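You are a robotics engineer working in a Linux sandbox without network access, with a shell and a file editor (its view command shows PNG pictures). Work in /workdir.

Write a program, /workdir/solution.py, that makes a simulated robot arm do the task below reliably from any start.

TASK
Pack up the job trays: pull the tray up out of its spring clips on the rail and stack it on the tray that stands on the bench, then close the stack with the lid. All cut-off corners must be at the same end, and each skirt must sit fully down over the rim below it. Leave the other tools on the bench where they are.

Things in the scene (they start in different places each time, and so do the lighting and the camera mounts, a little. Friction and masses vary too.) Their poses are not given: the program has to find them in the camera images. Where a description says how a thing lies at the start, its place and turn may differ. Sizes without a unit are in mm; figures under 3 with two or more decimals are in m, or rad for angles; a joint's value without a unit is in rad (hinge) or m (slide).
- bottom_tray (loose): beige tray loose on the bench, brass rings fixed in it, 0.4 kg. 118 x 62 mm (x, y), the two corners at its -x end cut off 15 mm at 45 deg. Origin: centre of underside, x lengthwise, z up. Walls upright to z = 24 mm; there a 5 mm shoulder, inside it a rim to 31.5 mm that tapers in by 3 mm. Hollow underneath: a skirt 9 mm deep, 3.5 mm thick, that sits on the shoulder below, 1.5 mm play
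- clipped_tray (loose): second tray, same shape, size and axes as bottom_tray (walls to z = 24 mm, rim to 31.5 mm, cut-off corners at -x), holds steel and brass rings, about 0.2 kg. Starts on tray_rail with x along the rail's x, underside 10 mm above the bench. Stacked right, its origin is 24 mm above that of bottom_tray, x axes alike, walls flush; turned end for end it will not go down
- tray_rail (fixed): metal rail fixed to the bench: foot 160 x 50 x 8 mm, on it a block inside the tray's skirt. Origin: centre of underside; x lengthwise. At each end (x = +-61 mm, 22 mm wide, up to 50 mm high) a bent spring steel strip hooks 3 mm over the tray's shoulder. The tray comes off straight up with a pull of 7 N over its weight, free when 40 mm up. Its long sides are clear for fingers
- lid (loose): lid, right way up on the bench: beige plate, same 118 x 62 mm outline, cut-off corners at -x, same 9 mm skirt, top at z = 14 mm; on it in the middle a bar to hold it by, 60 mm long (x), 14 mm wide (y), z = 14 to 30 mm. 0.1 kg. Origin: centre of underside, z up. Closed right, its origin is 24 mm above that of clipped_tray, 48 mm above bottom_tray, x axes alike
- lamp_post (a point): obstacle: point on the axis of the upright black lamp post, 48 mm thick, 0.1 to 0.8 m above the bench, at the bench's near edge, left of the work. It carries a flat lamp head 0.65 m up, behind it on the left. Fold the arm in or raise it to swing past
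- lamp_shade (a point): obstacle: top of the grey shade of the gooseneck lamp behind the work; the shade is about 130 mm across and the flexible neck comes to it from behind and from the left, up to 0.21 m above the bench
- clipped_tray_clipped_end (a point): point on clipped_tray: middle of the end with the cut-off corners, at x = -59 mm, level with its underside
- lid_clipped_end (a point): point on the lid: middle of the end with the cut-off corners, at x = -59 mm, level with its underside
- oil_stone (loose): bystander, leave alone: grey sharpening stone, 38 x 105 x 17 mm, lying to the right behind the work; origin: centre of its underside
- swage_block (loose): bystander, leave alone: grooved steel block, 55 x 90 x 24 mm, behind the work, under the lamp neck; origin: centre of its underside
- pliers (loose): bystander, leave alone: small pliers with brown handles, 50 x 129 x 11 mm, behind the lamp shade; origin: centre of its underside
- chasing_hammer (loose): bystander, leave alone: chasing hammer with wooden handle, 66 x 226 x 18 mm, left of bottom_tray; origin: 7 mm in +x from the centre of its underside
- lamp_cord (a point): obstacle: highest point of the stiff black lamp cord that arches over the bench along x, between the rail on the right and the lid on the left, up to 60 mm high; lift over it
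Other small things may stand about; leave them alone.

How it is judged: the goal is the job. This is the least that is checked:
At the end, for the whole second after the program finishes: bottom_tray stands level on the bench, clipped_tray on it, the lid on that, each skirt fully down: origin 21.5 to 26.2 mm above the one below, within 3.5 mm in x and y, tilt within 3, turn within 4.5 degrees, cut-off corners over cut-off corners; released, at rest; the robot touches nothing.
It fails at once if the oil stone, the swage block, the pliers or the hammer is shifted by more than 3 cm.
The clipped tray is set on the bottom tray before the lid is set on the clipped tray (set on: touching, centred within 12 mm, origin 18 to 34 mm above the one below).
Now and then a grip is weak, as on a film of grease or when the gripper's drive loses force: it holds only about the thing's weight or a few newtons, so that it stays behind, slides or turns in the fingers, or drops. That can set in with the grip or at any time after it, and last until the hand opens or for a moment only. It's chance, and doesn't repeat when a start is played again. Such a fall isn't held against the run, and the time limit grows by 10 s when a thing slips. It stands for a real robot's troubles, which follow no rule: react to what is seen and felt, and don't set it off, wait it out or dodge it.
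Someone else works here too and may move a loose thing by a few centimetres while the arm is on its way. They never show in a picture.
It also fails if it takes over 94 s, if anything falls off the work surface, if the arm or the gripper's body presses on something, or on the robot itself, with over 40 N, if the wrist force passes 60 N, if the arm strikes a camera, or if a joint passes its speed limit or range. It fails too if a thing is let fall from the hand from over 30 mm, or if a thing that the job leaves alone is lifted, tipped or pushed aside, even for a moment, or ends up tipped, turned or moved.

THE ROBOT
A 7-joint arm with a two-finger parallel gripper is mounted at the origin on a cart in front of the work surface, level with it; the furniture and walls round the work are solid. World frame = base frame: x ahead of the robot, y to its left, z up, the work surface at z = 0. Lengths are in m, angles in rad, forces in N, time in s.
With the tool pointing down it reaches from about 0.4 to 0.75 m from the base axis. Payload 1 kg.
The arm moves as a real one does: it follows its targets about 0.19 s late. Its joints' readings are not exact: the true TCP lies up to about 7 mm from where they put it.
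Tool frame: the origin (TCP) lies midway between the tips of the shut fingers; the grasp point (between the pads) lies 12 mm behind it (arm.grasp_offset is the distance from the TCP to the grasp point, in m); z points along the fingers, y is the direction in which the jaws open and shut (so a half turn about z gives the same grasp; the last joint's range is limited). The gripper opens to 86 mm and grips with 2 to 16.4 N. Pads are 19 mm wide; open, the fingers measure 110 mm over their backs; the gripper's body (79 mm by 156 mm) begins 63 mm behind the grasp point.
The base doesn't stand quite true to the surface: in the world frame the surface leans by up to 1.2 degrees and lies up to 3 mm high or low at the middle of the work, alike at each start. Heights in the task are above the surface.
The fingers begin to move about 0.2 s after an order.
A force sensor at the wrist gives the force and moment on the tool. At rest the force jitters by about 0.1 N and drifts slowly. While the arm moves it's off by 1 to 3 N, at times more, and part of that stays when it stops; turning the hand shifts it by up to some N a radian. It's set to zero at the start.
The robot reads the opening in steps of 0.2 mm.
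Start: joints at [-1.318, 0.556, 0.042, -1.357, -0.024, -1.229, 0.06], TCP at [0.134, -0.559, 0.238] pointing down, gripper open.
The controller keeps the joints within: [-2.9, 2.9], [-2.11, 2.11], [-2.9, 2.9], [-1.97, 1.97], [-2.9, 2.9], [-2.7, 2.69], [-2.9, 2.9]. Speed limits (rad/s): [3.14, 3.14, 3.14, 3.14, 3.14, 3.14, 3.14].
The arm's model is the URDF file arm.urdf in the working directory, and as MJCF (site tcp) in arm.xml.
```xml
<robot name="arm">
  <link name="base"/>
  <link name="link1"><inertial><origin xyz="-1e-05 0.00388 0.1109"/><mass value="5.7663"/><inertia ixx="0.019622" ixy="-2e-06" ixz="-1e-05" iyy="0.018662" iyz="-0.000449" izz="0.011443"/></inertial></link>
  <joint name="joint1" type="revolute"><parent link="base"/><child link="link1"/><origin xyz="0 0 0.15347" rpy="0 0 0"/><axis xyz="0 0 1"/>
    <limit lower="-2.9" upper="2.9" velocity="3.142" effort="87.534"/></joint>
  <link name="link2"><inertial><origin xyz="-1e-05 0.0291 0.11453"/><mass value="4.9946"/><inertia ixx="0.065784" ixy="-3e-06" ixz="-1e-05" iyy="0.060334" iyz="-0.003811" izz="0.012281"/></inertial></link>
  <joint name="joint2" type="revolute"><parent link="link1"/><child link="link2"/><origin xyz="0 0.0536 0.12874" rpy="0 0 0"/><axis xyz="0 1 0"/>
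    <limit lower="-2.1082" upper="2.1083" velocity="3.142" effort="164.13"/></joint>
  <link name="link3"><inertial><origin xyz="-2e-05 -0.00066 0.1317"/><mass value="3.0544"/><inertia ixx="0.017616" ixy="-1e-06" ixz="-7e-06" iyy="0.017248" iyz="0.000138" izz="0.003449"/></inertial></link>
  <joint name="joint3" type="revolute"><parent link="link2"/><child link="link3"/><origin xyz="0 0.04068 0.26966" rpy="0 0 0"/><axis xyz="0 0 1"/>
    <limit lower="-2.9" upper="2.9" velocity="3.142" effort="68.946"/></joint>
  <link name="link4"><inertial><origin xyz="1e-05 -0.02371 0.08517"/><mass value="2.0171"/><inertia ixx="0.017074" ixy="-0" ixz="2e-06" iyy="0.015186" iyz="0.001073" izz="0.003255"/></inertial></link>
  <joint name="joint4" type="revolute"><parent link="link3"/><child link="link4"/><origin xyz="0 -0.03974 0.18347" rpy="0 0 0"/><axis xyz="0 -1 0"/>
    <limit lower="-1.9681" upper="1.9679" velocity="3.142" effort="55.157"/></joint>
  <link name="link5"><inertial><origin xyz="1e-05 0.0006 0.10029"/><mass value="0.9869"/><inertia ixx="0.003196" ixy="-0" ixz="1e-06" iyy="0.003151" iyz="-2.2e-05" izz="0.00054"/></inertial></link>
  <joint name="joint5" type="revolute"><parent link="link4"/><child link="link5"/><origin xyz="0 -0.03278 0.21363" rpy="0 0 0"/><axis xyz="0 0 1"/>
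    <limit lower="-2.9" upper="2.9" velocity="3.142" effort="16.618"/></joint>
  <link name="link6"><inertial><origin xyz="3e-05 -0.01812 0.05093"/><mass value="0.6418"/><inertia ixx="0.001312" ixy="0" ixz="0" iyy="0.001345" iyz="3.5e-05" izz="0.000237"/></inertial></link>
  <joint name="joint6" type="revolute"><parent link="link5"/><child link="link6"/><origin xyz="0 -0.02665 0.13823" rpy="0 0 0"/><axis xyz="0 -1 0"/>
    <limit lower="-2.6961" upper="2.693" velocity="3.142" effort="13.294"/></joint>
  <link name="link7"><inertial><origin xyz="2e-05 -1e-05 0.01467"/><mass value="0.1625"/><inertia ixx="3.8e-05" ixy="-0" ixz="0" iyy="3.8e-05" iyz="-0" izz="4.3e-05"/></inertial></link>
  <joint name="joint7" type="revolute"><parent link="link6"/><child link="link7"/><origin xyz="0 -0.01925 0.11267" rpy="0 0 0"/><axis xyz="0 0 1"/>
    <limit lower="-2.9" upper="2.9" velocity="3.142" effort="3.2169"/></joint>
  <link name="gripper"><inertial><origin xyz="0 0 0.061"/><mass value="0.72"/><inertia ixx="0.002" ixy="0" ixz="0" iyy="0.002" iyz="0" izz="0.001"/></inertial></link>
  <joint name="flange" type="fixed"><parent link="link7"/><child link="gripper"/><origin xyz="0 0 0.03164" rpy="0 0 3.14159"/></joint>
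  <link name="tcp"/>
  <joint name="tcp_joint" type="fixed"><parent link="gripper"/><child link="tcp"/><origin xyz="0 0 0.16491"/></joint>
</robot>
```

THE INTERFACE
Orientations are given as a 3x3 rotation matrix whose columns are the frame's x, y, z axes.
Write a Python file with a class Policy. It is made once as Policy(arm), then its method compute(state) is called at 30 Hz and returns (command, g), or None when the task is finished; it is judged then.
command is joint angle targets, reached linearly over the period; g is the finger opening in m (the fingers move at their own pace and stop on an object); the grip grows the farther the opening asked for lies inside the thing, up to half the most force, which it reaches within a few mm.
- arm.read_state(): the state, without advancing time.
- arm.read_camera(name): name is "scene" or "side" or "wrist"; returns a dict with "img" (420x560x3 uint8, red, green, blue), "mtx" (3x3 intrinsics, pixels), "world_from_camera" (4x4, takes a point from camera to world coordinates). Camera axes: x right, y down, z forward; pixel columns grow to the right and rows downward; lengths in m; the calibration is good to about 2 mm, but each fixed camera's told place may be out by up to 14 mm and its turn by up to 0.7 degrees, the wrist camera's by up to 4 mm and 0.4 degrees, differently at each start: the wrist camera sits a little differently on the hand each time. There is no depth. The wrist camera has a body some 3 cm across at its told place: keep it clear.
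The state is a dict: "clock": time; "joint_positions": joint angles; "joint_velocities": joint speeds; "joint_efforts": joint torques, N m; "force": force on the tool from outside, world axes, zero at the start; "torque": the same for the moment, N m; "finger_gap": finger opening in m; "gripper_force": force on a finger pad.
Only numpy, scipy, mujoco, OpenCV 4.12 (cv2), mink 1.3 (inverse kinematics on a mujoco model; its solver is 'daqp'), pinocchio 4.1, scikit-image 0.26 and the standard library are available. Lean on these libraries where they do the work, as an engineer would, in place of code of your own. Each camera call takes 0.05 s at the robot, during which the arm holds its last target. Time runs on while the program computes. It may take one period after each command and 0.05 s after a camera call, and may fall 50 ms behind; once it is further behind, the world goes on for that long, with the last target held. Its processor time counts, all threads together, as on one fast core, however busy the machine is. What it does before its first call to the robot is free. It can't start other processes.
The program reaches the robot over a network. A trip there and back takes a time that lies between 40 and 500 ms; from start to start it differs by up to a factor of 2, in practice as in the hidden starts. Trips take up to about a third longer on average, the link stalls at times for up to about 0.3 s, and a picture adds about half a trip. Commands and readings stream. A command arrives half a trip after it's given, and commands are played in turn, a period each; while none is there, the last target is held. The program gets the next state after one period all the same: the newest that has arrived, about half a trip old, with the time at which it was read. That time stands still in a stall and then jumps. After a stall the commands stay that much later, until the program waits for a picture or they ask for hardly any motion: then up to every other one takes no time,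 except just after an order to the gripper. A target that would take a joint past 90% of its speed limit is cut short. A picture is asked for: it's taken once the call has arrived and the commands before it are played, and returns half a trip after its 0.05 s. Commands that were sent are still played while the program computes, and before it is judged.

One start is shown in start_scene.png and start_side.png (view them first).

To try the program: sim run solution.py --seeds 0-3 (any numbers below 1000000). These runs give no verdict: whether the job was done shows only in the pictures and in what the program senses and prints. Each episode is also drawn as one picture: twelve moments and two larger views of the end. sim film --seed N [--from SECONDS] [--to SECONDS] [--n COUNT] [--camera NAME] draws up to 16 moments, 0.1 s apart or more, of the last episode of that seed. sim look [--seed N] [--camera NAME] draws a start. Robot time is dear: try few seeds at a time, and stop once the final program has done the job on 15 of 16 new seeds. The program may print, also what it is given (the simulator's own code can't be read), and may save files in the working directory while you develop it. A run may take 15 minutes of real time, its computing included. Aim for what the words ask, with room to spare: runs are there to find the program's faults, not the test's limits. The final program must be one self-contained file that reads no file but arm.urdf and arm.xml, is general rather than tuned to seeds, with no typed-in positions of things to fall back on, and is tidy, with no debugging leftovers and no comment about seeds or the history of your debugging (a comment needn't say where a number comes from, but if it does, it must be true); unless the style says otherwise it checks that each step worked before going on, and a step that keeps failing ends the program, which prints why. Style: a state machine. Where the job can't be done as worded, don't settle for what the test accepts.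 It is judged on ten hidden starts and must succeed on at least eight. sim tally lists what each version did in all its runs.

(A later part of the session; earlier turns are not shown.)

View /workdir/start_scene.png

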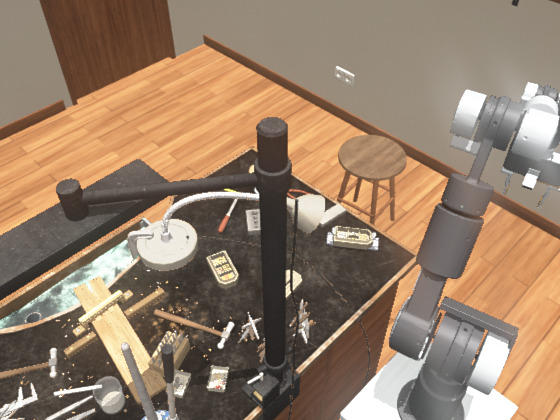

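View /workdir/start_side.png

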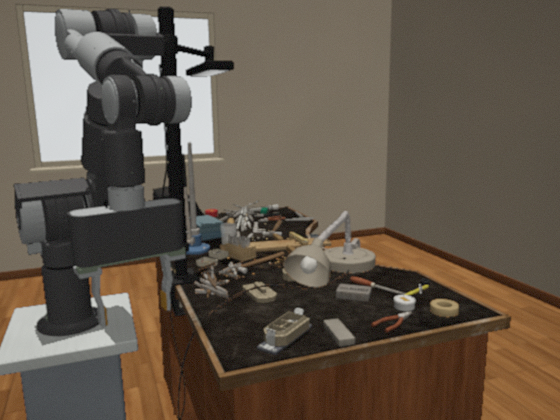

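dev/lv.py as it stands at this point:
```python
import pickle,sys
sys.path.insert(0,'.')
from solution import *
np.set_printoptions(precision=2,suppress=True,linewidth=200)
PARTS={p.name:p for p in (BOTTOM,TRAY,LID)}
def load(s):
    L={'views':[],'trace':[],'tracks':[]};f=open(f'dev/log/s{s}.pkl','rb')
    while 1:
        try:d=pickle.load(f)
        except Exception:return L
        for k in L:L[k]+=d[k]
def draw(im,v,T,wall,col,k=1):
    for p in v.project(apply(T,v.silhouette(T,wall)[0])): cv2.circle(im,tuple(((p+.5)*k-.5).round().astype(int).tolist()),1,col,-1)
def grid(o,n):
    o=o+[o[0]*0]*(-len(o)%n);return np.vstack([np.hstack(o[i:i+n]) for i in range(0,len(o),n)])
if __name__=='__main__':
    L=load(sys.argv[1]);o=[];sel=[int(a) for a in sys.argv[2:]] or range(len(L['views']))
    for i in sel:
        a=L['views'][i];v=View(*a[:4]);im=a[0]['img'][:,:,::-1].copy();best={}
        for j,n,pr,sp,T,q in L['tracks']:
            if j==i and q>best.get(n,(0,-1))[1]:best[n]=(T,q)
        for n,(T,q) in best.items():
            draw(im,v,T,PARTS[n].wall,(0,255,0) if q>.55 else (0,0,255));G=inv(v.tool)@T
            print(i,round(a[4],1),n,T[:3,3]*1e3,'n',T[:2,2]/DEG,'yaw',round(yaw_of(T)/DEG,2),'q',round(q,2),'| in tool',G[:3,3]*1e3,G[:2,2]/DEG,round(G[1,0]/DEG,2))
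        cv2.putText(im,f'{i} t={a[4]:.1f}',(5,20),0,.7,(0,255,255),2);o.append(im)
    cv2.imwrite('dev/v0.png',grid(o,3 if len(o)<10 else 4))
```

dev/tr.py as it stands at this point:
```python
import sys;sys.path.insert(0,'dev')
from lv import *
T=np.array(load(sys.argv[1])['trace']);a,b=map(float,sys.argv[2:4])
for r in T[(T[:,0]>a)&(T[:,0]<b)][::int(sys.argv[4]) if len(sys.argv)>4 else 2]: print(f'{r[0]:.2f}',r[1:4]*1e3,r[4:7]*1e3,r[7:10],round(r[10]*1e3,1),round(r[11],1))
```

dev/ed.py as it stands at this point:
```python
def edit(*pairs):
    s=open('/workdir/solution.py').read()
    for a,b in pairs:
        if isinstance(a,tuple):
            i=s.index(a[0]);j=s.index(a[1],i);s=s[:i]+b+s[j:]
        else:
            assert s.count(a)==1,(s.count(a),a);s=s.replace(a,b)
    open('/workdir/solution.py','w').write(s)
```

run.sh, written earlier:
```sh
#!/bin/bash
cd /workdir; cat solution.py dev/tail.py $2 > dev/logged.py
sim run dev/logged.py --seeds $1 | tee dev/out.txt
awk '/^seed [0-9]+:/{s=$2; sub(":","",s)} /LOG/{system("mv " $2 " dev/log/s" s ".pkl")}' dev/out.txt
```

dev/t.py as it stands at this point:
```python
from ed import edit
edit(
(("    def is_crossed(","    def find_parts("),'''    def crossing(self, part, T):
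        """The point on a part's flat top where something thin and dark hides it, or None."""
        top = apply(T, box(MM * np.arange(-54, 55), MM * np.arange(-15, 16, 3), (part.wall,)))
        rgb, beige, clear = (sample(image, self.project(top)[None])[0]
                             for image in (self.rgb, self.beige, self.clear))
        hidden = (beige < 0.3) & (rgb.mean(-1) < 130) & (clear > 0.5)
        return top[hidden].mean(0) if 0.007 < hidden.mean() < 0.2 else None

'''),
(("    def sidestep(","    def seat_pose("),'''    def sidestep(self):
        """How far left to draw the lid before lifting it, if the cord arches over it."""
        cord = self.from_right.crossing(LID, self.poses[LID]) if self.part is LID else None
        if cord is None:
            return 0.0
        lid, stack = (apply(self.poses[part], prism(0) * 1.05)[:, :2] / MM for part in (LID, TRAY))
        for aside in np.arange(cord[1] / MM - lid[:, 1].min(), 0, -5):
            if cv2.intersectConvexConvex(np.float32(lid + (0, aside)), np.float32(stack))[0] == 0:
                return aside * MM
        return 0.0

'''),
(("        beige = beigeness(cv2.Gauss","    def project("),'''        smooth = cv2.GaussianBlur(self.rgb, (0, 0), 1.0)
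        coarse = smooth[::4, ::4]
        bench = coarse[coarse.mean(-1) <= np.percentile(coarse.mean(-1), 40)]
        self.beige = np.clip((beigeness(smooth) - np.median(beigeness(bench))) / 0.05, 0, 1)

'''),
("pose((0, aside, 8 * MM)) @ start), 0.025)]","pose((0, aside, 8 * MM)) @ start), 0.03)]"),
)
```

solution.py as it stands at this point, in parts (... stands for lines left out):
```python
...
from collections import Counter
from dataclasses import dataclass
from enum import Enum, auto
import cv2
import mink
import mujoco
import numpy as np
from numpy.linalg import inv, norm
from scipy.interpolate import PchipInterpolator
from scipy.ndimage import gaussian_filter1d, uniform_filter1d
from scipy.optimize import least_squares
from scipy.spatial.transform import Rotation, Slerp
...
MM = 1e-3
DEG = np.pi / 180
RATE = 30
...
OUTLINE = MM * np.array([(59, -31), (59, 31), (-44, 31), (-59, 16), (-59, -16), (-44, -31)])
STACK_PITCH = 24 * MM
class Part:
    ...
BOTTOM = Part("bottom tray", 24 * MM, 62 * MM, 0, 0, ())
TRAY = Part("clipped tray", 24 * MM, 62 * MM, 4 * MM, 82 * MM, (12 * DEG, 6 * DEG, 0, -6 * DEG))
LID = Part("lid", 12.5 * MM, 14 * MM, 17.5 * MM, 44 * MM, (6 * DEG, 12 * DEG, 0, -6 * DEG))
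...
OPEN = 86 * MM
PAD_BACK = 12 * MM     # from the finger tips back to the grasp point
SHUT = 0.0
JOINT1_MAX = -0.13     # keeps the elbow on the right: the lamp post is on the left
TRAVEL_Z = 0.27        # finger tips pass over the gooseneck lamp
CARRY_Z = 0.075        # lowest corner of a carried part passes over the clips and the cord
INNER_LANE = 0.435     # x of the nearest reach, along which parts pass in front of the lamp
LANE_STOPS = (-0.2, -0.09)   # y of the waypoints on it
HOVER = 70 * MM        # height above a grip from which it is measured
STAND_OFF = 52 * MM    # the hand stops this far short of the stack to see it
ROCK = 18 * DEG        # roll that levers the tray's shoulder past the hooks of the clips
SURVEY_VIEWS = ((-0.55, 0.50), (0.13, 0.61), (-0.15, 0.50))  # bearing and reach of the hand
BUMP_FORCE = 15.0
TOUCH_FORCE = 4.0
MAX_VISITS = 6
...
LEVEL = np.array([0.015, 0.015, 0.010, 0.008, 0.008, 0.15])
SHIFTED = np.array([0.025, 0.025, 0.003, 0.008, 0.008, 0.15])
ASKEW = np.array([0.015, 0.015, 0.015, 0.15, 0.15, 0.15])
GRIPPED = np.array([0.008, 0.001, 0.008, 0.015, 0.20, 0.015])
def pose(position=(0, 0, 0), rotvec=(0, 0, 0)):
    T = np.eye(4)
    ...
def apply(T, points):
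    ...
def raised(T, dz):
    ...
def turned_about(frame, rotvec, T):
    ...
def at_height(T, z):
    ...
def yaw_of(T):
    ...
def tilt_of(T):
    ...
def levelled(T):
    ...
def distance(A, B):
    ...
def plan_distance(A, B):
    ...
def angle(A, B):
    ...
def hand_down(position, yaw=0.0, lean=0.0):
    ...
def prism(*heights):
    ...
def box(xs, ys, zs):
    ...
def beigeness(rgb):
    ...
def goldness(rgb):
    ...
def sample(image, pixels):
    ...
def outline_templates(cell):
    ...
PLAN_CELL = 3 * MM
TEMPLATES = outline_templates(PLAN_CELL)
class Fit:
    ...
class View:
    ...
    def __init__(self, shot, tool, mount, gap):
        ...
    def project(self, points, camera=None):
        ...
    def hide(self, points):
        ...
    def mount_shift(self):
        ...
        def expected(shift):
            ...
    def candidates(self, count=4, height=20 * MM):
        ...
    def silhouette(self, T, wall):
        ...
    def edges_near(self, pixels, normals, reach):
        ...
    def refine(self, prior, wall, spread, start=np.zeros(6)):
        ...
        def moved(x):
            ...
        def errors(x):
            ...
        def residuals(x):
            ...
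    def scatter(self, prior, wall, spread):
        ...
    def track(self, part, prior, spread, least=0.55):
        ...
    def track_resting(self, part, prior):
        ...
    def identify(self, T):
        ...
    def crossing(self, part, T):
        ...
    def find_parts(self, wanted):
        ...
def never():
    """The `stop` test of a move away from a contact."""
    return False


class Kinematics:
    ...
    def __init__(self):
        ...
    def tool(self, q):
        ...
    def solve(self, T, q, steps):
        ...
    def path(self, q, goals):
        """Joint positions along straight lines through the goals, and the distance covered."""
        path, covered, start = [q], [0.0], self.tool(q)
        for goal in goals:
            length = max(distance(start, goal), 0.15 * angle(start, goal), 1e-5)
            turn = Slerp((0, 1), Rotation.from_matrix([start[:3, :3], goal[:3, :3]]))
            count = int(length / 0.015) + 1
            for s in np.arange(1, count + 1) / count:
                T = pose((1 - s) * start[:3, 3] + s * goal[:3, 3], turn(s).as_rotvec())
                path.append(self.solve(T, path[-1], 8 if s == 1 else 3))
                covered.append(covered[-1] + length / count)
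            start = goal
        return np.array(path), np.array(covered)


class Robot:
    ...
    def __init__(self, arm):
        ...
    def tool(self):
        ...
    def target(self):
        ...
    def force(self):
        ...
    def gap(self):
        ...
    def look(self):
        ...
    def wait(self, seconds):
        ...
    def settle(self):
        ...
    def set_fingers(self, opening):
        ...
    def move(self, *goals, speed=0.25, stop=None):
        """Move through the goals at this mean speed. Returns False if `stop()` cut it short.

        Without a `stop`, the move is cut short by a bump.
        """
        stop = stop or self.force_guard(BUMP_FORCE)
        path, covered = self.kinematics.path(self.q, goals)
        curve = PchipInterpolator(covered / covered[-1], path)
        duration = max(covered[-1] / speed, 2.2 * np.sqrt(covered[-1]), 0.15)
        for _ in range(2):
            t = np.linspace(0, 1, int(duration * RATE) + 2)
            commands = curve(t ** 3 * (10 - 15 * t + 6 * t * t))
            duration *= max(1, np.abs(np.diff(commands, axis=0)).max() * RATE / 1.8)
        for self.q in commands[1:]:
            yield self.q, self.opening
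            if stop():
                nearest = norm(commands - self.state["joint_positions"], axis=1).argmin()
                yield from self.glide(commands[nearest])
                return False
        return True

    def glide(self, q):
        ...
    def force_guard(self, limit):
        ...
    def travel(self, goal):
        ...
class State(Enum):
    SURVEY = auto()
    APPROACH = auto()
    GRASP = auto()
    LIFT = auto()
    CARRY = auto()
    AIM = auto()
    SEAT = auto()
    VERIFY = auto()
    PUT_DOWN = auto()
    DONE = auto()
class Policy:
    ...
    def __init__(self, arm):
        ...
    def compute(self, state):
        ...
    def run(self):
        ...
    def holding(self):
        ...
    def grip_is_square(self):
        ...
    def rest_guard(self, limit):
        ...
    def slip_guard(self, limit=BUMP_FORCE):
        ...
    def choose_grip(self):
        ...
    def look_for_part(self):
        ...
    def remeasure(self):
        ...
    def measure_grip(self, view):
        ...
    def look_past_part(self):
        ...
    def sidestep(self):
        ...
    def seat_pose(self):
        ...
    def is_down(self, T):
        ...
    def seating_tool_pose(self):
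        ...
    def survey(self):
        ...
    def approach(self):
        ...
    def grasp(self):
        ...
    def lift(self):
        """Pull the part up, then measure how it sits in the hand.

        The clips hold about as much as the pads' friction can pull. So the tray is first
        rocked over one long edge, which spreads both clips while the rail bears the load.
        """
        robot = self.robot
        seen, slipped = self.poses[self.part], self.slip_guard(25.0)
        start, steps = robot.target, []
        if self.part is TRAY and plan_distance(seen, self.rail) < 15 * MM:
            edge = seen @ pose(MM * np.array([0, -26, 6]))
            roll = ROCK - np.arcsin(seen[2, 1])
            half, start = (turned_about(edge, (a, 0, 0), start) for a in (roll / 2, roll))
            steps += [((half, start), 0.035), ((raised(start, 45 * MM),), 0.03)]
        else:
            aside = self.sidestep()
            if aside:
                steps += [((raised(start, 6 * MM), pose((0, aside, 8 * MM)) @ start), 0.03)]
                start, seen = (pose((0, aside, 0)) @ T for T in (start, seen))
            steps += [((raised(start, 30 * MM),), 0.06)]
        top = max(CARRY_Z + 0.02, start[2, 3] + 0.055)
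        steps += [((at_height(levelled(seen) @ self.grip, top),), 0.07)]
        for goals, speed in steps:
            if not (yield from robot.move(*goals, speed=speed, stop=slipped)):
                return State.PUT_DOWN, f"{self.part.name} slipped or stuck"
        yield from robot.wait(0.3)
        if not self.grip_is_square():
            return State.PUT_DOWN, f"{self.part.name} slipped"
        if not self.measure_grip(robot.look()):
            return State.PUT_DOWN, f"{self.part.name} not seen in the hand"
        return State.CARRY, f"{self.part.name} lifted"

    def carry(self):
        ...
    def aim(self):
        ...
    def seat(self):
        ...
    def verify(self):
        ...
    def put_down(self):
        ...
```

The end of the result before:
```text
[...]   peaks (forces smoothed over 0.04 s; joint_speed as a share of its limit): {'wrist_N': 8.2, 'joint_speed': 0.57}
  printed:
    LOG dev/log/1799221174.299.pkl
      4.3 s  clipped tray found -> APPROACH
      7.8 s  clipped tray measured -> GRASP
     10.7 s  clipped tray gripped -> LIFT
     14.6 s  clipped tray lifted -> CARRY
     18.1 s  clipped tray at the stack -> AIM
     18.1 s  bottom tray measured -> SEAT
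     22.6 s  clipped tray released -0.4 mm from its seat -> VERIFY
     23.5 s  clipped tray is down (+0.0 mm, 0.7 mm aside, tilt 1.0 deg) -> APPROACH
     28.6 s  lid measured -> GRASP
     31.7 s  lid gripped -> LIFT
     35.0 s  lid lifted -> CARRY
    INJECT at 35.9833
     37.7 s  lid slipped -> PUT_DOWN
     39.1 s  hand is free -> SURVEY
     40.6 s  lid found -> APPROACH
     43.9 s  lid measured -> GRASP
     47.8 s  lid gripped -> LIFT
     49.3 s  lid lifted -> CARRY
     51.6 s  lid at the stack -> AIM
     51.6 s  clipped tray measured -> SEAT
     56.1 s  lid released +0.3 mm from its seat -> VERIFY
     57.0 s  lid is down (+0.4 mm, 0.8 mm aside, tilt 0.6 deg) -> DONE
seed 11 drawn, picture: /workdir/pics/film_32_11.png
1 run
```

```bash
cd /workdir; python3 dev/lv.py 9 7 8 9 10 15 16; cp dev/v0.png dev/v1.png; python3 dev/lv.py 10 6 7 8 10 12 15; python3 dev/tr.py 10 25.5 30 5; python3 dev/tr.py 10 34.2 36.5 3; python3 dev/tr.py 9 17.6 18.8 3
```

View /workdir/dev/v1.png

View /workdir/dev/v0.png

```text
6 22.1 clipped tray [449.3  -48.61  -2.13] n [-0.26  0.08] yaw -22.25 q 0.95 | in tool [-48.7  -18.71 272.79] [-0.2  -0.06] 13.56
7 24.1 clipped tray [448.38 -51.99  -2.35] n [-0.43  0.13] yaw -22.37 q 0.95 | in tool [ 7.96  2.7  74.91] [-6.02  0.03] 0.07
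8 24.9 clipped tray [448.25 -52.39  -2.35] n [-0.44  0.27] yaw -22.41 q 0.98 | in tool [ 5.62  0.98 41.99] [-6.05 -0.15] 0.09
10 31.7 clipped tray [445.25 -60.8   -2.34] n [-0.48  0.17] yaw -21.55 q 0.96 | in tool [ 5.01  0.35 42.53] [-5.98  0.12] -0.0
12 39.9 clipped tray [441.89 -63.34  -2.28] n [-0.44  0.13] yaw -21.65 q 0.96 | in tool [ 5.4   0.63 42.21] [-5.89 -0.07] 0.12
15 55.4 clipped tray [452.67 -43.27  -2.43] n [-0.3   0.24] yaw -24.94 q 0.99 | in tool [  7.28 -23.96  74.78] [-5.71 -0.07] -1.56
25.52 [446.64 -52.5   39.5 ] [446.92 -51.46  36.1 ] [-0.55 -3.46  3.02] 82.1 1.4
25.68 [447.15 -52.85  37.91] [446.93 -51.51  32.04] [-0.58 -3.84  3.63] 82.0 1.7
25.85 [447.5  -53.37  34.79] [446.96 -51.58  26.72] [ 0.48 -4.82  5.77] 82.0 2.5
26.02 [447.71 -53.99  30.32] [446.98 -51.65  20.7 ] [ 0.13 -6.65  6.32] 82.1 3.1
26.18 [448.   -54.21  24.53] [447.01 -51.73  14.68] [ 0.55 -7.57  5.26] 82.1 3.1
26.35 [448.03 -54.08  18.45] [447.04 -51.8    9.36] [ 0.22 -7.62  4.31] 82.1 2.9
26.52 [447.96 -53.95  12.66] [447.05 -51.85   5.3 ] [ 0.5  -7.13  4.45] 82.1 2.7
26.68 [447.81 -53.51   7.72] [447.06 -51.88   2.81] [ 0.86 -5.93  3.62] 82.1 2.3
26.85 [447.47 -53.36   4.31] [447.06 -51.89   1.81] [ 0.25 -5.34  2.66] 82.1 2.0
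27.02 [447.03 -53.02   2.4 ] [447.06 -51.9    1.7 ] [-0.18 -5.37  0.28] 82.0 1.5
27.18 [446.86 -52.73   1.66] [447.06 -51.9    1.7 ] [ 1.04 -4.76  0.3 ] 82.0 1.4
27.35 [446.85 -52.64   1.63] [447.06 -51.9    1.7 ] [ 0.87 -5.51  0.32] 82.0 1.6
27.52 [445.84 -54.51   1.62] [447.06 -51.9    1.7 ] [ -0.59 -11.38  -0.7 ] 77.1 4.4
27.68 [444.11 -58.33   1.27] [447.06 -51.9    1.7 ] [ -1.37 -18.83  -3.18] 67.5 7.8
27.85 [443.79 -59.3    1.25] [447.06 -51.9    1.7 ] [ -1.66 -19.24  -4.04] 65.6 8.1
28.02 [443.86 -59.09   1.26] [447.06 -51.9    1.7 ] [ -2.2  -19.12  -3.95] 65.9 8.1
28.18 [444.15 -58.26   1.27] [447.06 -51.9    1.7 ] [ -1.58 -18.34  -3.43] 67.7 8.0
28.35 [444.26 -57.94   1.28] [447.06 -51.9    1.7 ] [ -1.46 -17.86  -4.  ] 68.4 7.9
28.52 [444.13 -58.32   1.26] [447.06 -51.9    1.7 ] [ -1.03 -18.04  -3.84] 67.5 8.0
28.68 [443.97 -58.76   1.26] [447.06 -51.9    1.7 ] [ -1.56 -18.47  -4.56] 66.6 8.0
28.85 [443.98 -58.74   1.26] [447.06 -51.9    1.7 ] [ -1.63 -18.61  -4.46] 66.6 8.0
29.02 [444.09 -58.42   1.26] [447.06 -51.9    1.7 ] [ -1.73 -18.1   -4.66] 67.3 8.0
29.18 [444.14 -58.26   1.27] [447.06 -51.9    1.7 ] [ -1.6  -18.16  -4.41] 67.7 8.0
29.35 [444.1  -58.39   1.26] [447.06 -51.9    1.7 ] [ -1.6  -18.2   -4.29] 67.5 8.0
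29.52 [446.25 -52.95   1.23] [447.06 -51.9    1.7 ] [ 1.73 -7.29 -1.4 ] 79.7 3.4
29.68 [446.69 -52.18   1.19] [447.06 -51.9    1.7 ] [ 1.54 -4.99 -0.93] 82.0 1.9
29.85 [446.75 -52.14   1.18] [447.03 -51.87   7.05] [ 1.81 -5.73 -0.95] 82.0 2.0
34.22 [444.07 -60.5    1.79] [444.05 -60.33   1.72] [ 0.15 -1.54  0.42] 82.0 0.0
34.32 [444.05 -60.5    1.76] [444.05 -60.33   1.72] [ 0.24 -1.61  0.37] 73.4 0.0
34.42 [443.28 -61.91   1.8 ] [444.05 -60.33   1.72] [-0.24 -2.91 -0.95] 61.9 8.1
34.52 [443.3  -61.68   1.8 ] [444.05 -60.33   1.72] [-0.69 -4.77 -0.67] 61.9 7.9
34.62 [443.34 -61.87   1.79] [444.05 -60.33   2.2 ] [-0.3  -3.75 -0.04] 61.9 8.0
34.72 [443.32 -61.82   1.79] [444.05 -60.33   7.12] [-0.45 -3.56  0.04] 61.9 8.0
34.82 [443.32 -61.82   1.79] [444.05 -60.33  16.72] [-0.19 -3.81 -0.18] 61.9 8.0
34.92 [443.   -61.68   1.94] [444.05 -60.33  26.32] [ 1.28 -4.57 -4.72] 61.9 9.1
35.02 [440.96 -62.11   7.27] [444.05 -60.33  31.24] [  1.22  -6.17 -14.99] 62.3 10.8
35.12 [439.69 -62.89  16.71] [444.05 -60.33  31.74] [ -0.25  -8.34 -10.17] 62.3 8.5
35.22 [439.19 -64.16  23.27] [444.03 -60.36  33.19] [  0.52 -10.35 -11.67] 59.5 8.6
35.32 [439.24 -64.43  26.39] [443.98 -60.49  38.27] [  0.64 -12.47 -13.37] 59.0 8.7
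35.42 [439.14 -64.52  28.41] [443.88 -60.72  47.31] [  0.38 -12.04 -11.29] 58.6 8.1
35.52 [438.52 -65.28  32.39] [444.05 -60.33  31.74] [  0.89 -14.13 -10.48] 55.5 7.3
35.62 [435.53 -71.65  39.08] [444.05 -60.33  31.74] [ -2.66 -20.97  -8.36] 38.8 7.7
35.72 [435.66 -69.66  41.58] [444.05 -60.33  31.74] [ -4.87 -14.81  18.29] 39.5 11.9
35.82 [434.83 -72.2   41.42] [444.05 -60.33  31.74] [ -7.99 -15.88  27.57] 34.3 14.7
35.92 [435.45 -70.6   41.22] [444.05 -60.33  31.74] [ -8.64 -14.11  32.35] 37.6 16.1
36.02 [434.91 -72.17  41.18] [444.05 -60.33  31.74] [ -9.71 -15.07  34.22] 34.3 16.7
36.12 [435.41 -70.81  41.14] [444.05 -60.33  31.74] [ -9.28 -13.76  34.74] 37.2 16.7
36.22 [435.   -72.02  41.16] [444.05 -60.33  31.74] [ -9.85 -14.69  34.82] 34.6 16.8
36.32 [435.37 -70.94  41.15] [444.05 -60.33  31.72] [ -9.65 -13.93  34.95] 37.1 16.8
36.42 [435.03 -71.9   41.15] [444.05 -60.33  31.4 ] [ -9.61 -15.01  34.87] 35.0 16.8
17.61 [ 433.75 -231.9    94.98] [ 432.68 -226.45   95.54] [-1.91  1.79 -2.04] 62.1 8.2
17.71 [ 433.6  -230.07   95.1 ] [ 432.77 -221.96   95.73] [-2.24  1.28 -2.3 ] 62.1 8.2
17.81 [ 433.94 -226.52   95.22] [ 434.04 -216.34   96.12] [-2.67  1.81 -2.24] 62.1 8.2
17.91 [ 434.27 -222.39   95.33] [ 434.38 -209.79   96.37] [-2.64  1.93 -2.3 ] 62.1 8.2
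18.01 [ 435.9  -218.11   95.94] [ 433.64 -203.81   96.9 ] [-1.74  0.93 -0.35] 63.3 0.0
18.11 [ 436.13 -211.62   96.34] [ 435.62 -192.01   96.92] [-2.44  1.89 -1.54] 63.9 0.0
18.21 [ 434.29 -208.01   97.59] [ 435.   -178.06   96.93] [-2.52  1.45  0.22] 64.0 0.0
18.31 [ 436.56 -199.43   97.4 ] [ 435.   -162.99   96.93] [-1.38  2.79 -0.1 ] 63.3 0.0
18.41 [ 436.35 -187.02   97.54] [ 435.36 -186.04   96.94] [-1.68  1.26 -0.39] 49.9 0.0
18.51 [ 435.3  -173.25   97.69] [ 434.81 -200.39   96.94] [-2.85  3.01 -0.22] 32.4 0.0
18.61 [ 437.28 -174.02   98.02] [ 434.81 -200.39   96.94] [-0.53  4.94 -0.96] 14.3 0.0
18.71 [ 434.96 -192.63   99.5 ] [ 434.81 -200.39   96.94] [-1.29 -0.43  0.24] 2.1 0.0
```

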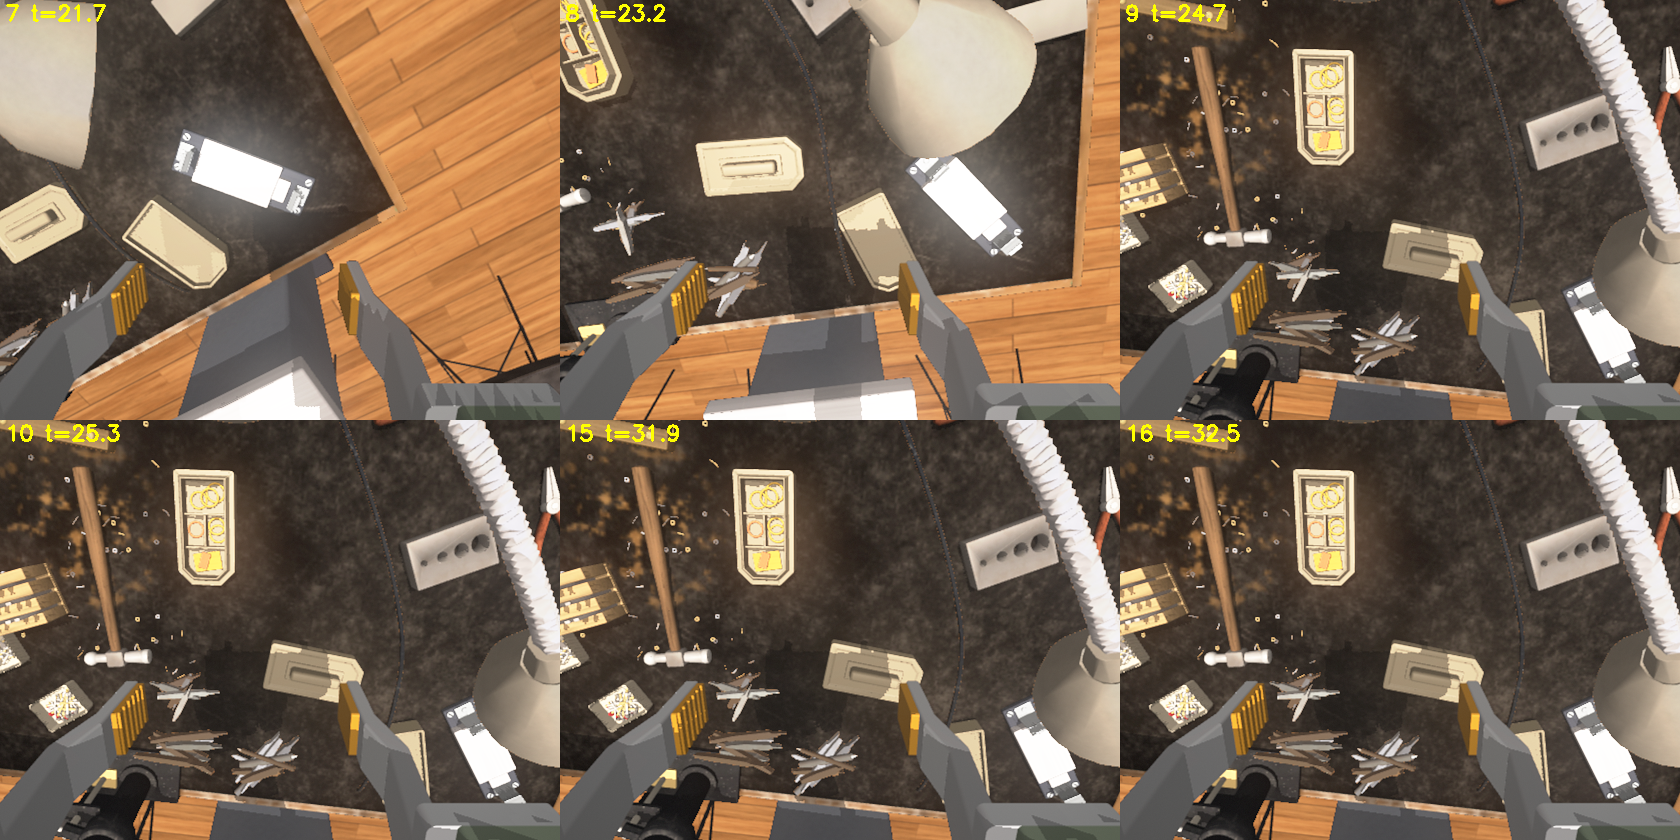

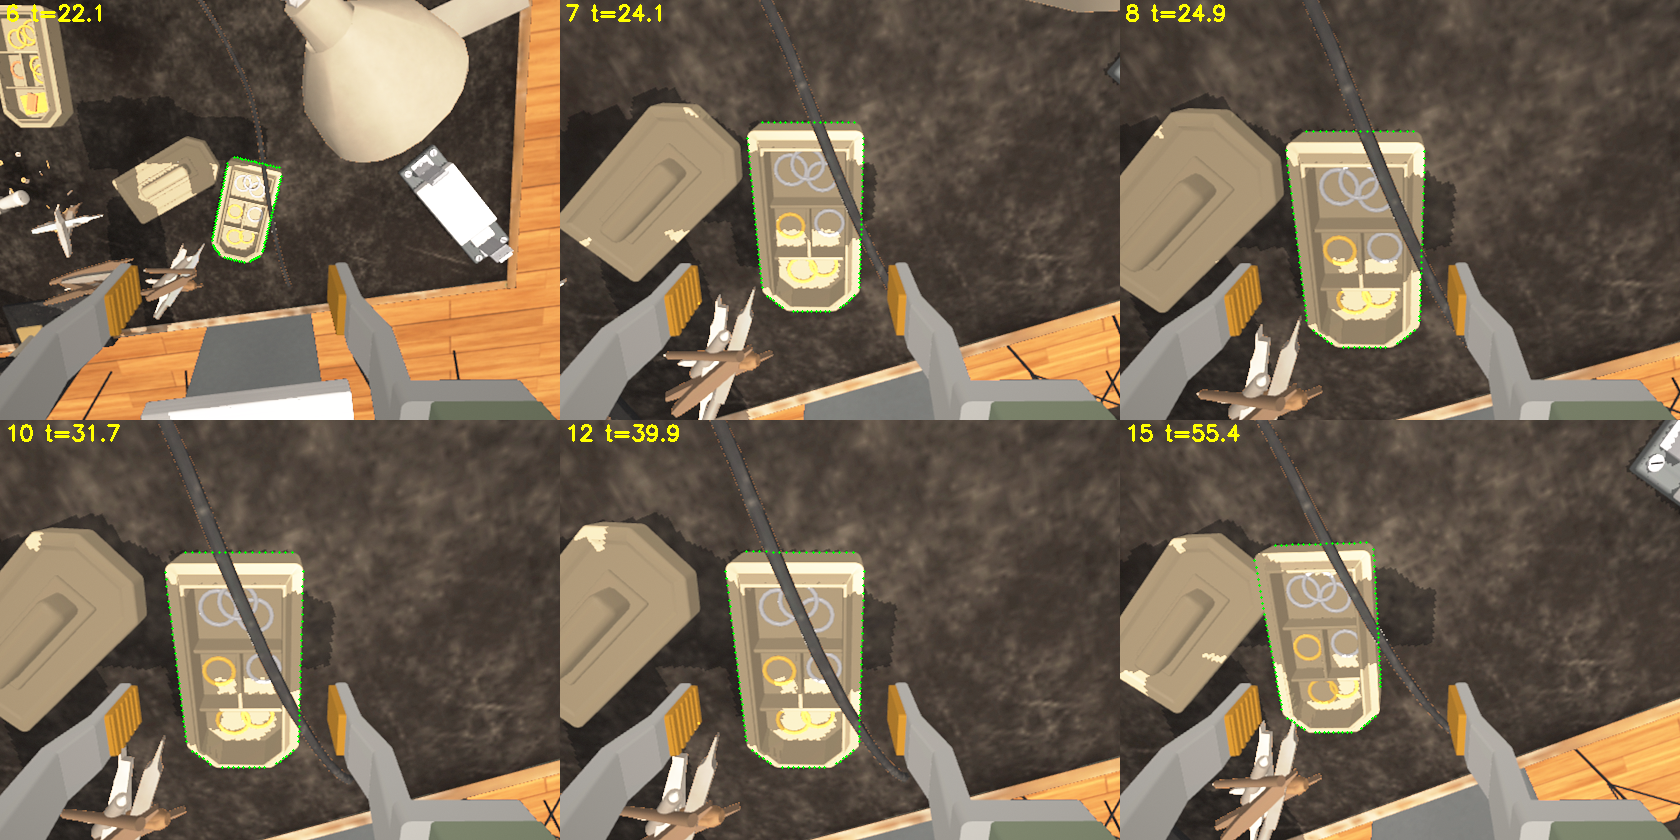

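```bash
cd /workdir; python3 dev/lv.py 9 | tail -4; cat > dev/t.py <<'E'
from ed import edit
edit(
("hidden = (beige < 0.3)","hidden = (beige < 0.7)"),
("covered.append(covered[-1] + length / count)","swing = np.abs(path[-1] - path[-2]).max()\n                covered.append(covered[-1] + max(length / count, 0.14 * swing))"),
('''"""Joint positions along straight lines through the goals, and the distance covered."""''','''"""Joint positions along straight lines through the goals, and the distance covered.

        Turns of the hand and of the joints count as distance, so that they are given time.
        """'''),
("* RATE / 1.8)","* RATE / 2.2)"),
(("                nearest = norm(commands","                return False\n        return True\n\n    def glide"),'''                # The target runs ahead of the arm: take it back, but never downwards.
                reached = commands[norm(commands - self.state["joint_positions"], axis=1).argmin()]
                if self.kinematics.tool(reached)[2, 3] > self.target[2, 3] - MM:
                    yield from self.glide(reached)
'''),
("""        seen, slipped = self.poses[self.part], self.slip_guard(25.0)
""","""        seen, slipped = self.poses[self.part], self.slip_guard()
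"""),
("steps += [((raised(start, 30 * MM),), 0.06)]","steps += [((raised(start, 30 * MM),), 0.04)]"),
("yield from robot.wait(0.3)\n        if not self.grip_is_square()","yield from robot.wait(0.15)\n        if not self.grip_is_square()"),
)
E
python3 dev/t.py; python3 dev/mc.py 1 | tr -d "'" > dev/mc.txt; for k in v camS camN " N" " S" elbow fore; do echo -n "$k: "; grep -o "$k: -\?[0-9]* [A-Za-z]*" dev/mc.txt | sed 's/.*: //' | sort -n | head -3 | xargs; done
dev/run.sh 31,37,45,35
for a in "12 ('t','SEAT',0.0)" "13 ('l','SEAT',0.0)" "14 ('t','SEAT',0.9)"; do echo "${a#* }" > dev/plan.txt; echo == $a; dev/run.sh ${a%% *} dev/inj.py; done
```

```text
5 10.9 clipped tray [ 429.45 -239.05    8.03] n [-0.24 -0.09] yaw 37.25 q 0.93 | in tool [-11.47   0.13  41.21] [12.07 -0.01] -0.09
6 16.8 clipped tray [ 427.94 -241.46   92.  ] n [0.17 0.81] yaw 37.12 q 1.0 | in tool [-4.07 -0.42  3.09] [12.5 -0.6] -0.08
17 34.0 clipped tray [ 396.51 -127.07    2.44] n [-0.01  0.03] yaw 18.28 q 0.97 | in tool [-89.64  66.85 267.4 ] [-0.03 -0.04] -25.86
19 38.0 clipped tray [ 396.24 -130.14    4.21] n [-0.52  0.07] yaw 18.2 q 1.0 | in tool [ 6.79  2.76 73.27] [-6.51 -0.49] 0.12
v: 
camS: 
camN: 
 N: 
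 S: 
elbow: 
fore: 
seed 31: ran (47.04 s, 2.39 s of it while the program computed)
  peaks (forces smoothed over 0.04 s; joint_speed as a share of its limit): {'wrist_N': 8.07, 'joint_speed': 0.66}; upsets: ['bottom_tray was moved 18 mm at 19.3 s']
  printed:
    LOG dev/log/1799221496.795.pkl
      7.0 s  clipped tray found -> APPROACH
     10.3 s  clipped tray measured -> GRASP
     13.4 s  clipped tray gripped -> LIFT
     17.7 s  clipped tray lifted -> CARRY
     20.4 s  clipped tray at the stack -> AIM
     20.4 s  bottom tray is not where it was -> CARRY
     21.3 s  clipped tray at the stack -> AIM
     21.3 s  bottom tray measured -> SEAT
     27.0 s  clipped tray released -0.4 mm from its seat -> VERIFY
     28.1 s  clipped tray is down (+0.1 mm, 1.5 mm aside, tilt 0.5 deg) -> APPROACH
     31.9 s  lid measured -> GRASP
     34.8 s  lid gripped -> LIFT
     38.3 s  lid lifted -> CARRY
     40.1 s  lid at the stack -> AIM
     40.1 s  clipped tray measured -> SEAT
     44.7 s  lid released +0.3 mm from its seat -> VERIFY
     45.6 s  lid is down (+0.5 mm, 1.7 mm aside, tilt 0.7 deg) -> DONE
seed 37: ran (42.88 s, 1.7 s of it while the program computed)
  peaks (forces smoothed over 0.04 s; joint_speed as a share of its limit): {'wrist_N': 7.2, 'joint_speed': 0.66}
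  printed:
    LOG dev/log/1799221501.221.pkl
      4.7 s  clipped tray found -> APPROACH
      8.5 s  clipped tray measured -> GRASP
     11.5 s  clipped tray gripped -> LIFT
     15.7 s  clipped tray lifted -> CARRY
     18.2 s  clipped tray at the stack -> AIM
     18.2 s  bottom tray measured -> SEAT
     22.8 s  clipped tray released -0.9 mm from its seat -> VERIFY
     23.9 s  clipped tray is down (-0.1 mm, 1.9 mm aside, tilt 0.5 deg) -> APPROACH
     27.5 s  lid measured -> GRASP
     30.6 s  lid gripped -> LIFT
     34.3 s  lid lifted -> CARRY
     36.0 s  lid at the stack -> AIM
     36.0 s  clipped tray measured -> SEAT
     40.5 s  lid released -0.2 mm from its seat -> VERIFY
     41.4 s  lid is down (+0.2 mm, 1.5 mm aside, tilt 0.5 deg) -> DONE
seed 45: ran (43.58 s, 1.31 s of it while the program computed)
  peaks (forces smoothed over 0.04 s; joint_speed as a share of its limit): {'wrist_N': 9.08, 'joint_speed': 0.67}
  printed:
    LOG dev/log/1799221501.356.pkl
      4.2 s  clipped tray found -> APPROACH
      8.0 s  clipped tray measured -> GRASP
     11.1 s  clipped tray gripped -> LIFT
     15.6 s  clipped tray lifted -> CARRY
     18.7 s  clipped tray at the stack -> AIM
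     18.7 s  bottom tray measured -> SEAT
     24.4 s  clipped tray released -0.9 mm from its seat -> VERIFY
     25.4 s  clipped tray is down (+0.3 mm, 0.7 mm aside, tilt 0.4 deg) -> APPROACH
     29.2 s  lid measured -> GRASP
     32.2 s  lid gripped -> LIFT
     34.7 s  lid lifted -> CARRY
     36.7 s  lid at the stack -> AIM
     36.7 s  clipped tray measured -> SEAT
     41.2 s  lid released +0.5 mm from its seat -> VERIFY
     42.1 s  lid is down (+0.6 mm, 1.1 mm aside, tilt 1.0 deg) -> DONE
seed 35: ran (52.53 s, 2.39 s of it while the program computed)
  peaks (forces smoothed over 0.04 s; joint_speed as a share of its limit): {'wrist_N': 8.95, 'joint_speed': 0.65}; upsets: ['bottom_tray was moved 22 mm at 4.2 s']
  printed:
    LOG dev/log/1799221501.359.pkl
      7.1 s  clipped tray found -> APPROACH
     10.7 s  clipped tray measured -> GRASP
     13.7 s  clipped tray gripped -> LIFT
     18.1 s  clipped tray lifted -> CARRY
     21.0 s  clipped tray at the stack -> AIM
     21.0 s  bottom tray measured -> SEAT
     26.8 s  clipped tray released -1.0 mm from its seat -> VERIFY
     27.8 s  clipped tray is down (-0.3 mm, 1.9 mm aside, tilt 0.9 deg) -> APPROACH
     31.3 s  lid measured -> GRASP
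     34.5 s  lid gripped -> LIFT
     35.5 s  lid slipped or stuck -> PUT_DOWN
     37.3 s  hand is free -> APPROACH
     38.0 s  lid measured -> GRASP
     42.0 s  lid gripped -> LIFT
     43.6 s  lid lifted -> CARRY
     45.4 s  lid at the stack -> AIM
     45.4 s  clipped tray measured -> SEAT
     50.1 s  lid released +0.2 mm from its seat -> VERIFY
     51.0 s  lid is down (+0.2 mm, 1.8 mm aside, tilt 0.2 deg) -> DONE
seed 31 drawn, picture: /workdir/pics/film_36_31.png
seed 35 drawn, picture: /workdir/pics/film_36_35.png
seed 37 drawn, picture: /workdir/pics/film_36_37.png
seed 45 drawn, picture: /workdir/pics/film_36_45.png
4 run
== 12 ('t','SEAT',0.0)
seed 12: ran (59.77 s, 1.07 s of it while the program computed)
  peaks (forces smoothed over 0.04 s; joint_speed as a share of its limit): {'wrist_N': 7.55, 'joint_speed': 0.69}
  printed:
    LOG dev/log/1799221698.544.pkl
      4.5 s  clipped tray found -> APPROACH
      7.5 s  clipped tray measured -> GRASP
     10.4 s  clipped tray gripped -> LIFT
     14.7 s  clipped tray lifted -> CARRY
     17.9 s  clipped tray at the stack -> AIM
     17.9 s  bottom tray measured -> SEAT
    INJECT at 17.85
     19.3 s  clipped tray slipped -> PUT_DOWN
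     20.9 s  hand is free -> SURVEY
     26.1 s  clipped tray found -> APPROACH
     29.3 s  clipped tray measured -> GRASP
     33.1 s  clipped tray gripped -> LIFT
     35.1 s  clipped tray lifted -> CARRY
     36.1 s  clipped tray at the stack -> AIM
     36.1 s  bottom tray measured -> SEAT
     40.6 s  clipped tray released +0.0 mm from its seat -> VERIFY
     41.6 s  clipped tray is down (-0.2 mm, 0.4 mm aside, tilt 0.4 deg) -> APPROACH
     45.9 s  lid measured -> GRASP
     48.8 s  lid gripped -> LIFT
     50.5 s  lid lifted -> CARRY
     52.9 s  lid at the stack -> AIM
     52.9 s  clipped tray measured -> SEAT
     57.4 s  lid released +0.4 mm from its seat -> VERIFY
     58.3 s  lid is down (+0.2 mm, 1.0 mm aside, tilt 0.2 deg) -> DONE
seed 12 drawn, picture: /workdir/pics/film_37_12.png
1 run
== 13 ('l','SEAT',0.0)
seed 13: ran (82.83 s, 4.22 s of it while the program computed)
  peaks (forces smoothed over 0.04 s; joint_speed as a share of its limit): {'wrist_N': 9.33, 'joint_speed': 0.69}; upsets: ['bottom_tray was moved 32 mm at 17.0 s']
  printed:
    LOG dev/log/1799221864.965.pkl
      4.4 s  clipped tray found -> APPROACH
      8.1 s  clipped tray measured -> GRASP
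     11.0 s  clipped tray gripped -> LIFT
     15.2 s  clipped tray lifted -> CARRY
     18.3 s  clipped tray at the stack -> AIM
     18.3 s  bottom tray is not where it was -> CARRY
     19.6 s  clipped tray at the stack -> AIM
     19.6 s  bottom tray measured -> SEAT
     25.3 s  clipped tray released -1.0 mm from its seat -> VERIFY
     26.3 s  clipped tray is down (-0.2 mm, 1.5 mm aside, tilt 0.7 deg) -> APPROACH
     30.6 s  lid measured -> GRASP
     33.5 s  lid gripped -> LIFT
     35.1 s  lid lifted -> CARRY
     37.6 s  lid at the stack -> AIM
     37.6 s  clipped tray measured -> SEAT
    INJECT at 37.5583
     38.9 s  lid slipped -> PUT_DOWN
     40.4 s  hand is free -> SURVEY
     44.1 s  lid found -> APPROACH
     49.4 s  lid is out of reach -> SURVEY
     52.9 s  lid found -> APPROACH
     57.2 s  lid measured -> GRASP
     62.9 s  missed the lid -> APPROACH
     63.4 s  lid measured -> GRASP
     69.3 s  missed the lid -> APPROACH
     69.8 s  lid measured -> GRASP
     75.4 s  missed the lid -> APPROACH
     75.9 s  lid measured -> GRASP
     81.5 s  missed the lid -> APPROACH
    Giving up on the lid at APPROACH: missed the lid
seed 13 drawn, picture: /workdir/pics/film_38_13.png
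1 run
== 14 ('t','SEAT',0.9)
seed 14: ran (42.59 s, 1.47 s of it while the program computed)
  peaks (forces smoothed over 0.04 s; joint_speed as a share of its limit): {'wrist_N': 10.19, 'joint_speed': 0.66}
  printed:
    LOG dev/log/1799222127.043.pkl
      4.2 s  clipped tray found -> APPROACH
      8.0 s  clipped tray measured -> GRASP
     10.9 s  clipped tray gripped -> LIFT
     15.4 s  clipped tray lifted -> CARRY
     18.3 s  clipped tray at the stack -> AIM
     18.3 s  bottom tray measured -> SEAT
    INJECT at 19.1667
     24.6 s  clipped tray released -1.2 mm from its seat -> VERIFY
     25.7 s  clipped tray is down (-0.2 mm, 2.0 mm aside, tilt 1.0 deg) -> APPROACH
     29.3 s  lid measured -> GRASP
     32.3 s  lid gripped -> LIFT
     33.9 s  lid lifted -> CARRY
     35.8 s  lid at the stack -> AIM
     35.8 s  clipped tray measured -> SEAT
     40.2 s  lid released +0.9 mm from its seat -> VERIFY
     41.1 s  lid is down (+0.7 mm, 1.2 mm aside, tilt 1.0 deg) -> DONE
seed 14 drawn, picture: /workdir/pics/film_39_14.png
1 run
Traceback (most recent call last):
  File "/workdir/dev/mc.py", line 31, in <module>
    while (r:=P.compute(a.read_state())) is not None:
              ~~~~~~~~~^^^^^^^^^^^^^^^^
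  File "/workdir/solution.py", line 587, in compute
    return next(self.commands, None)
  File "/workdir/solution.py", line 602, in run
    state, why = yield from handlers[state]()
                 ^^^^^^^^^^^^^^^^^^^^^^^^^^^^
  File "/workdir/solution.py", line 789, in lift
    aside = self.sidestep()
  File "/workdir/solution.py", line 676, in sidestep
    cord = self.from_right.crossing(LID, self.poses[LID]) if self.part is LID else None
           ^^^^^^^^^^^^^^^^^^^^^^^^
AttributeError: 'FV' object has no attribute 'crossing'
```

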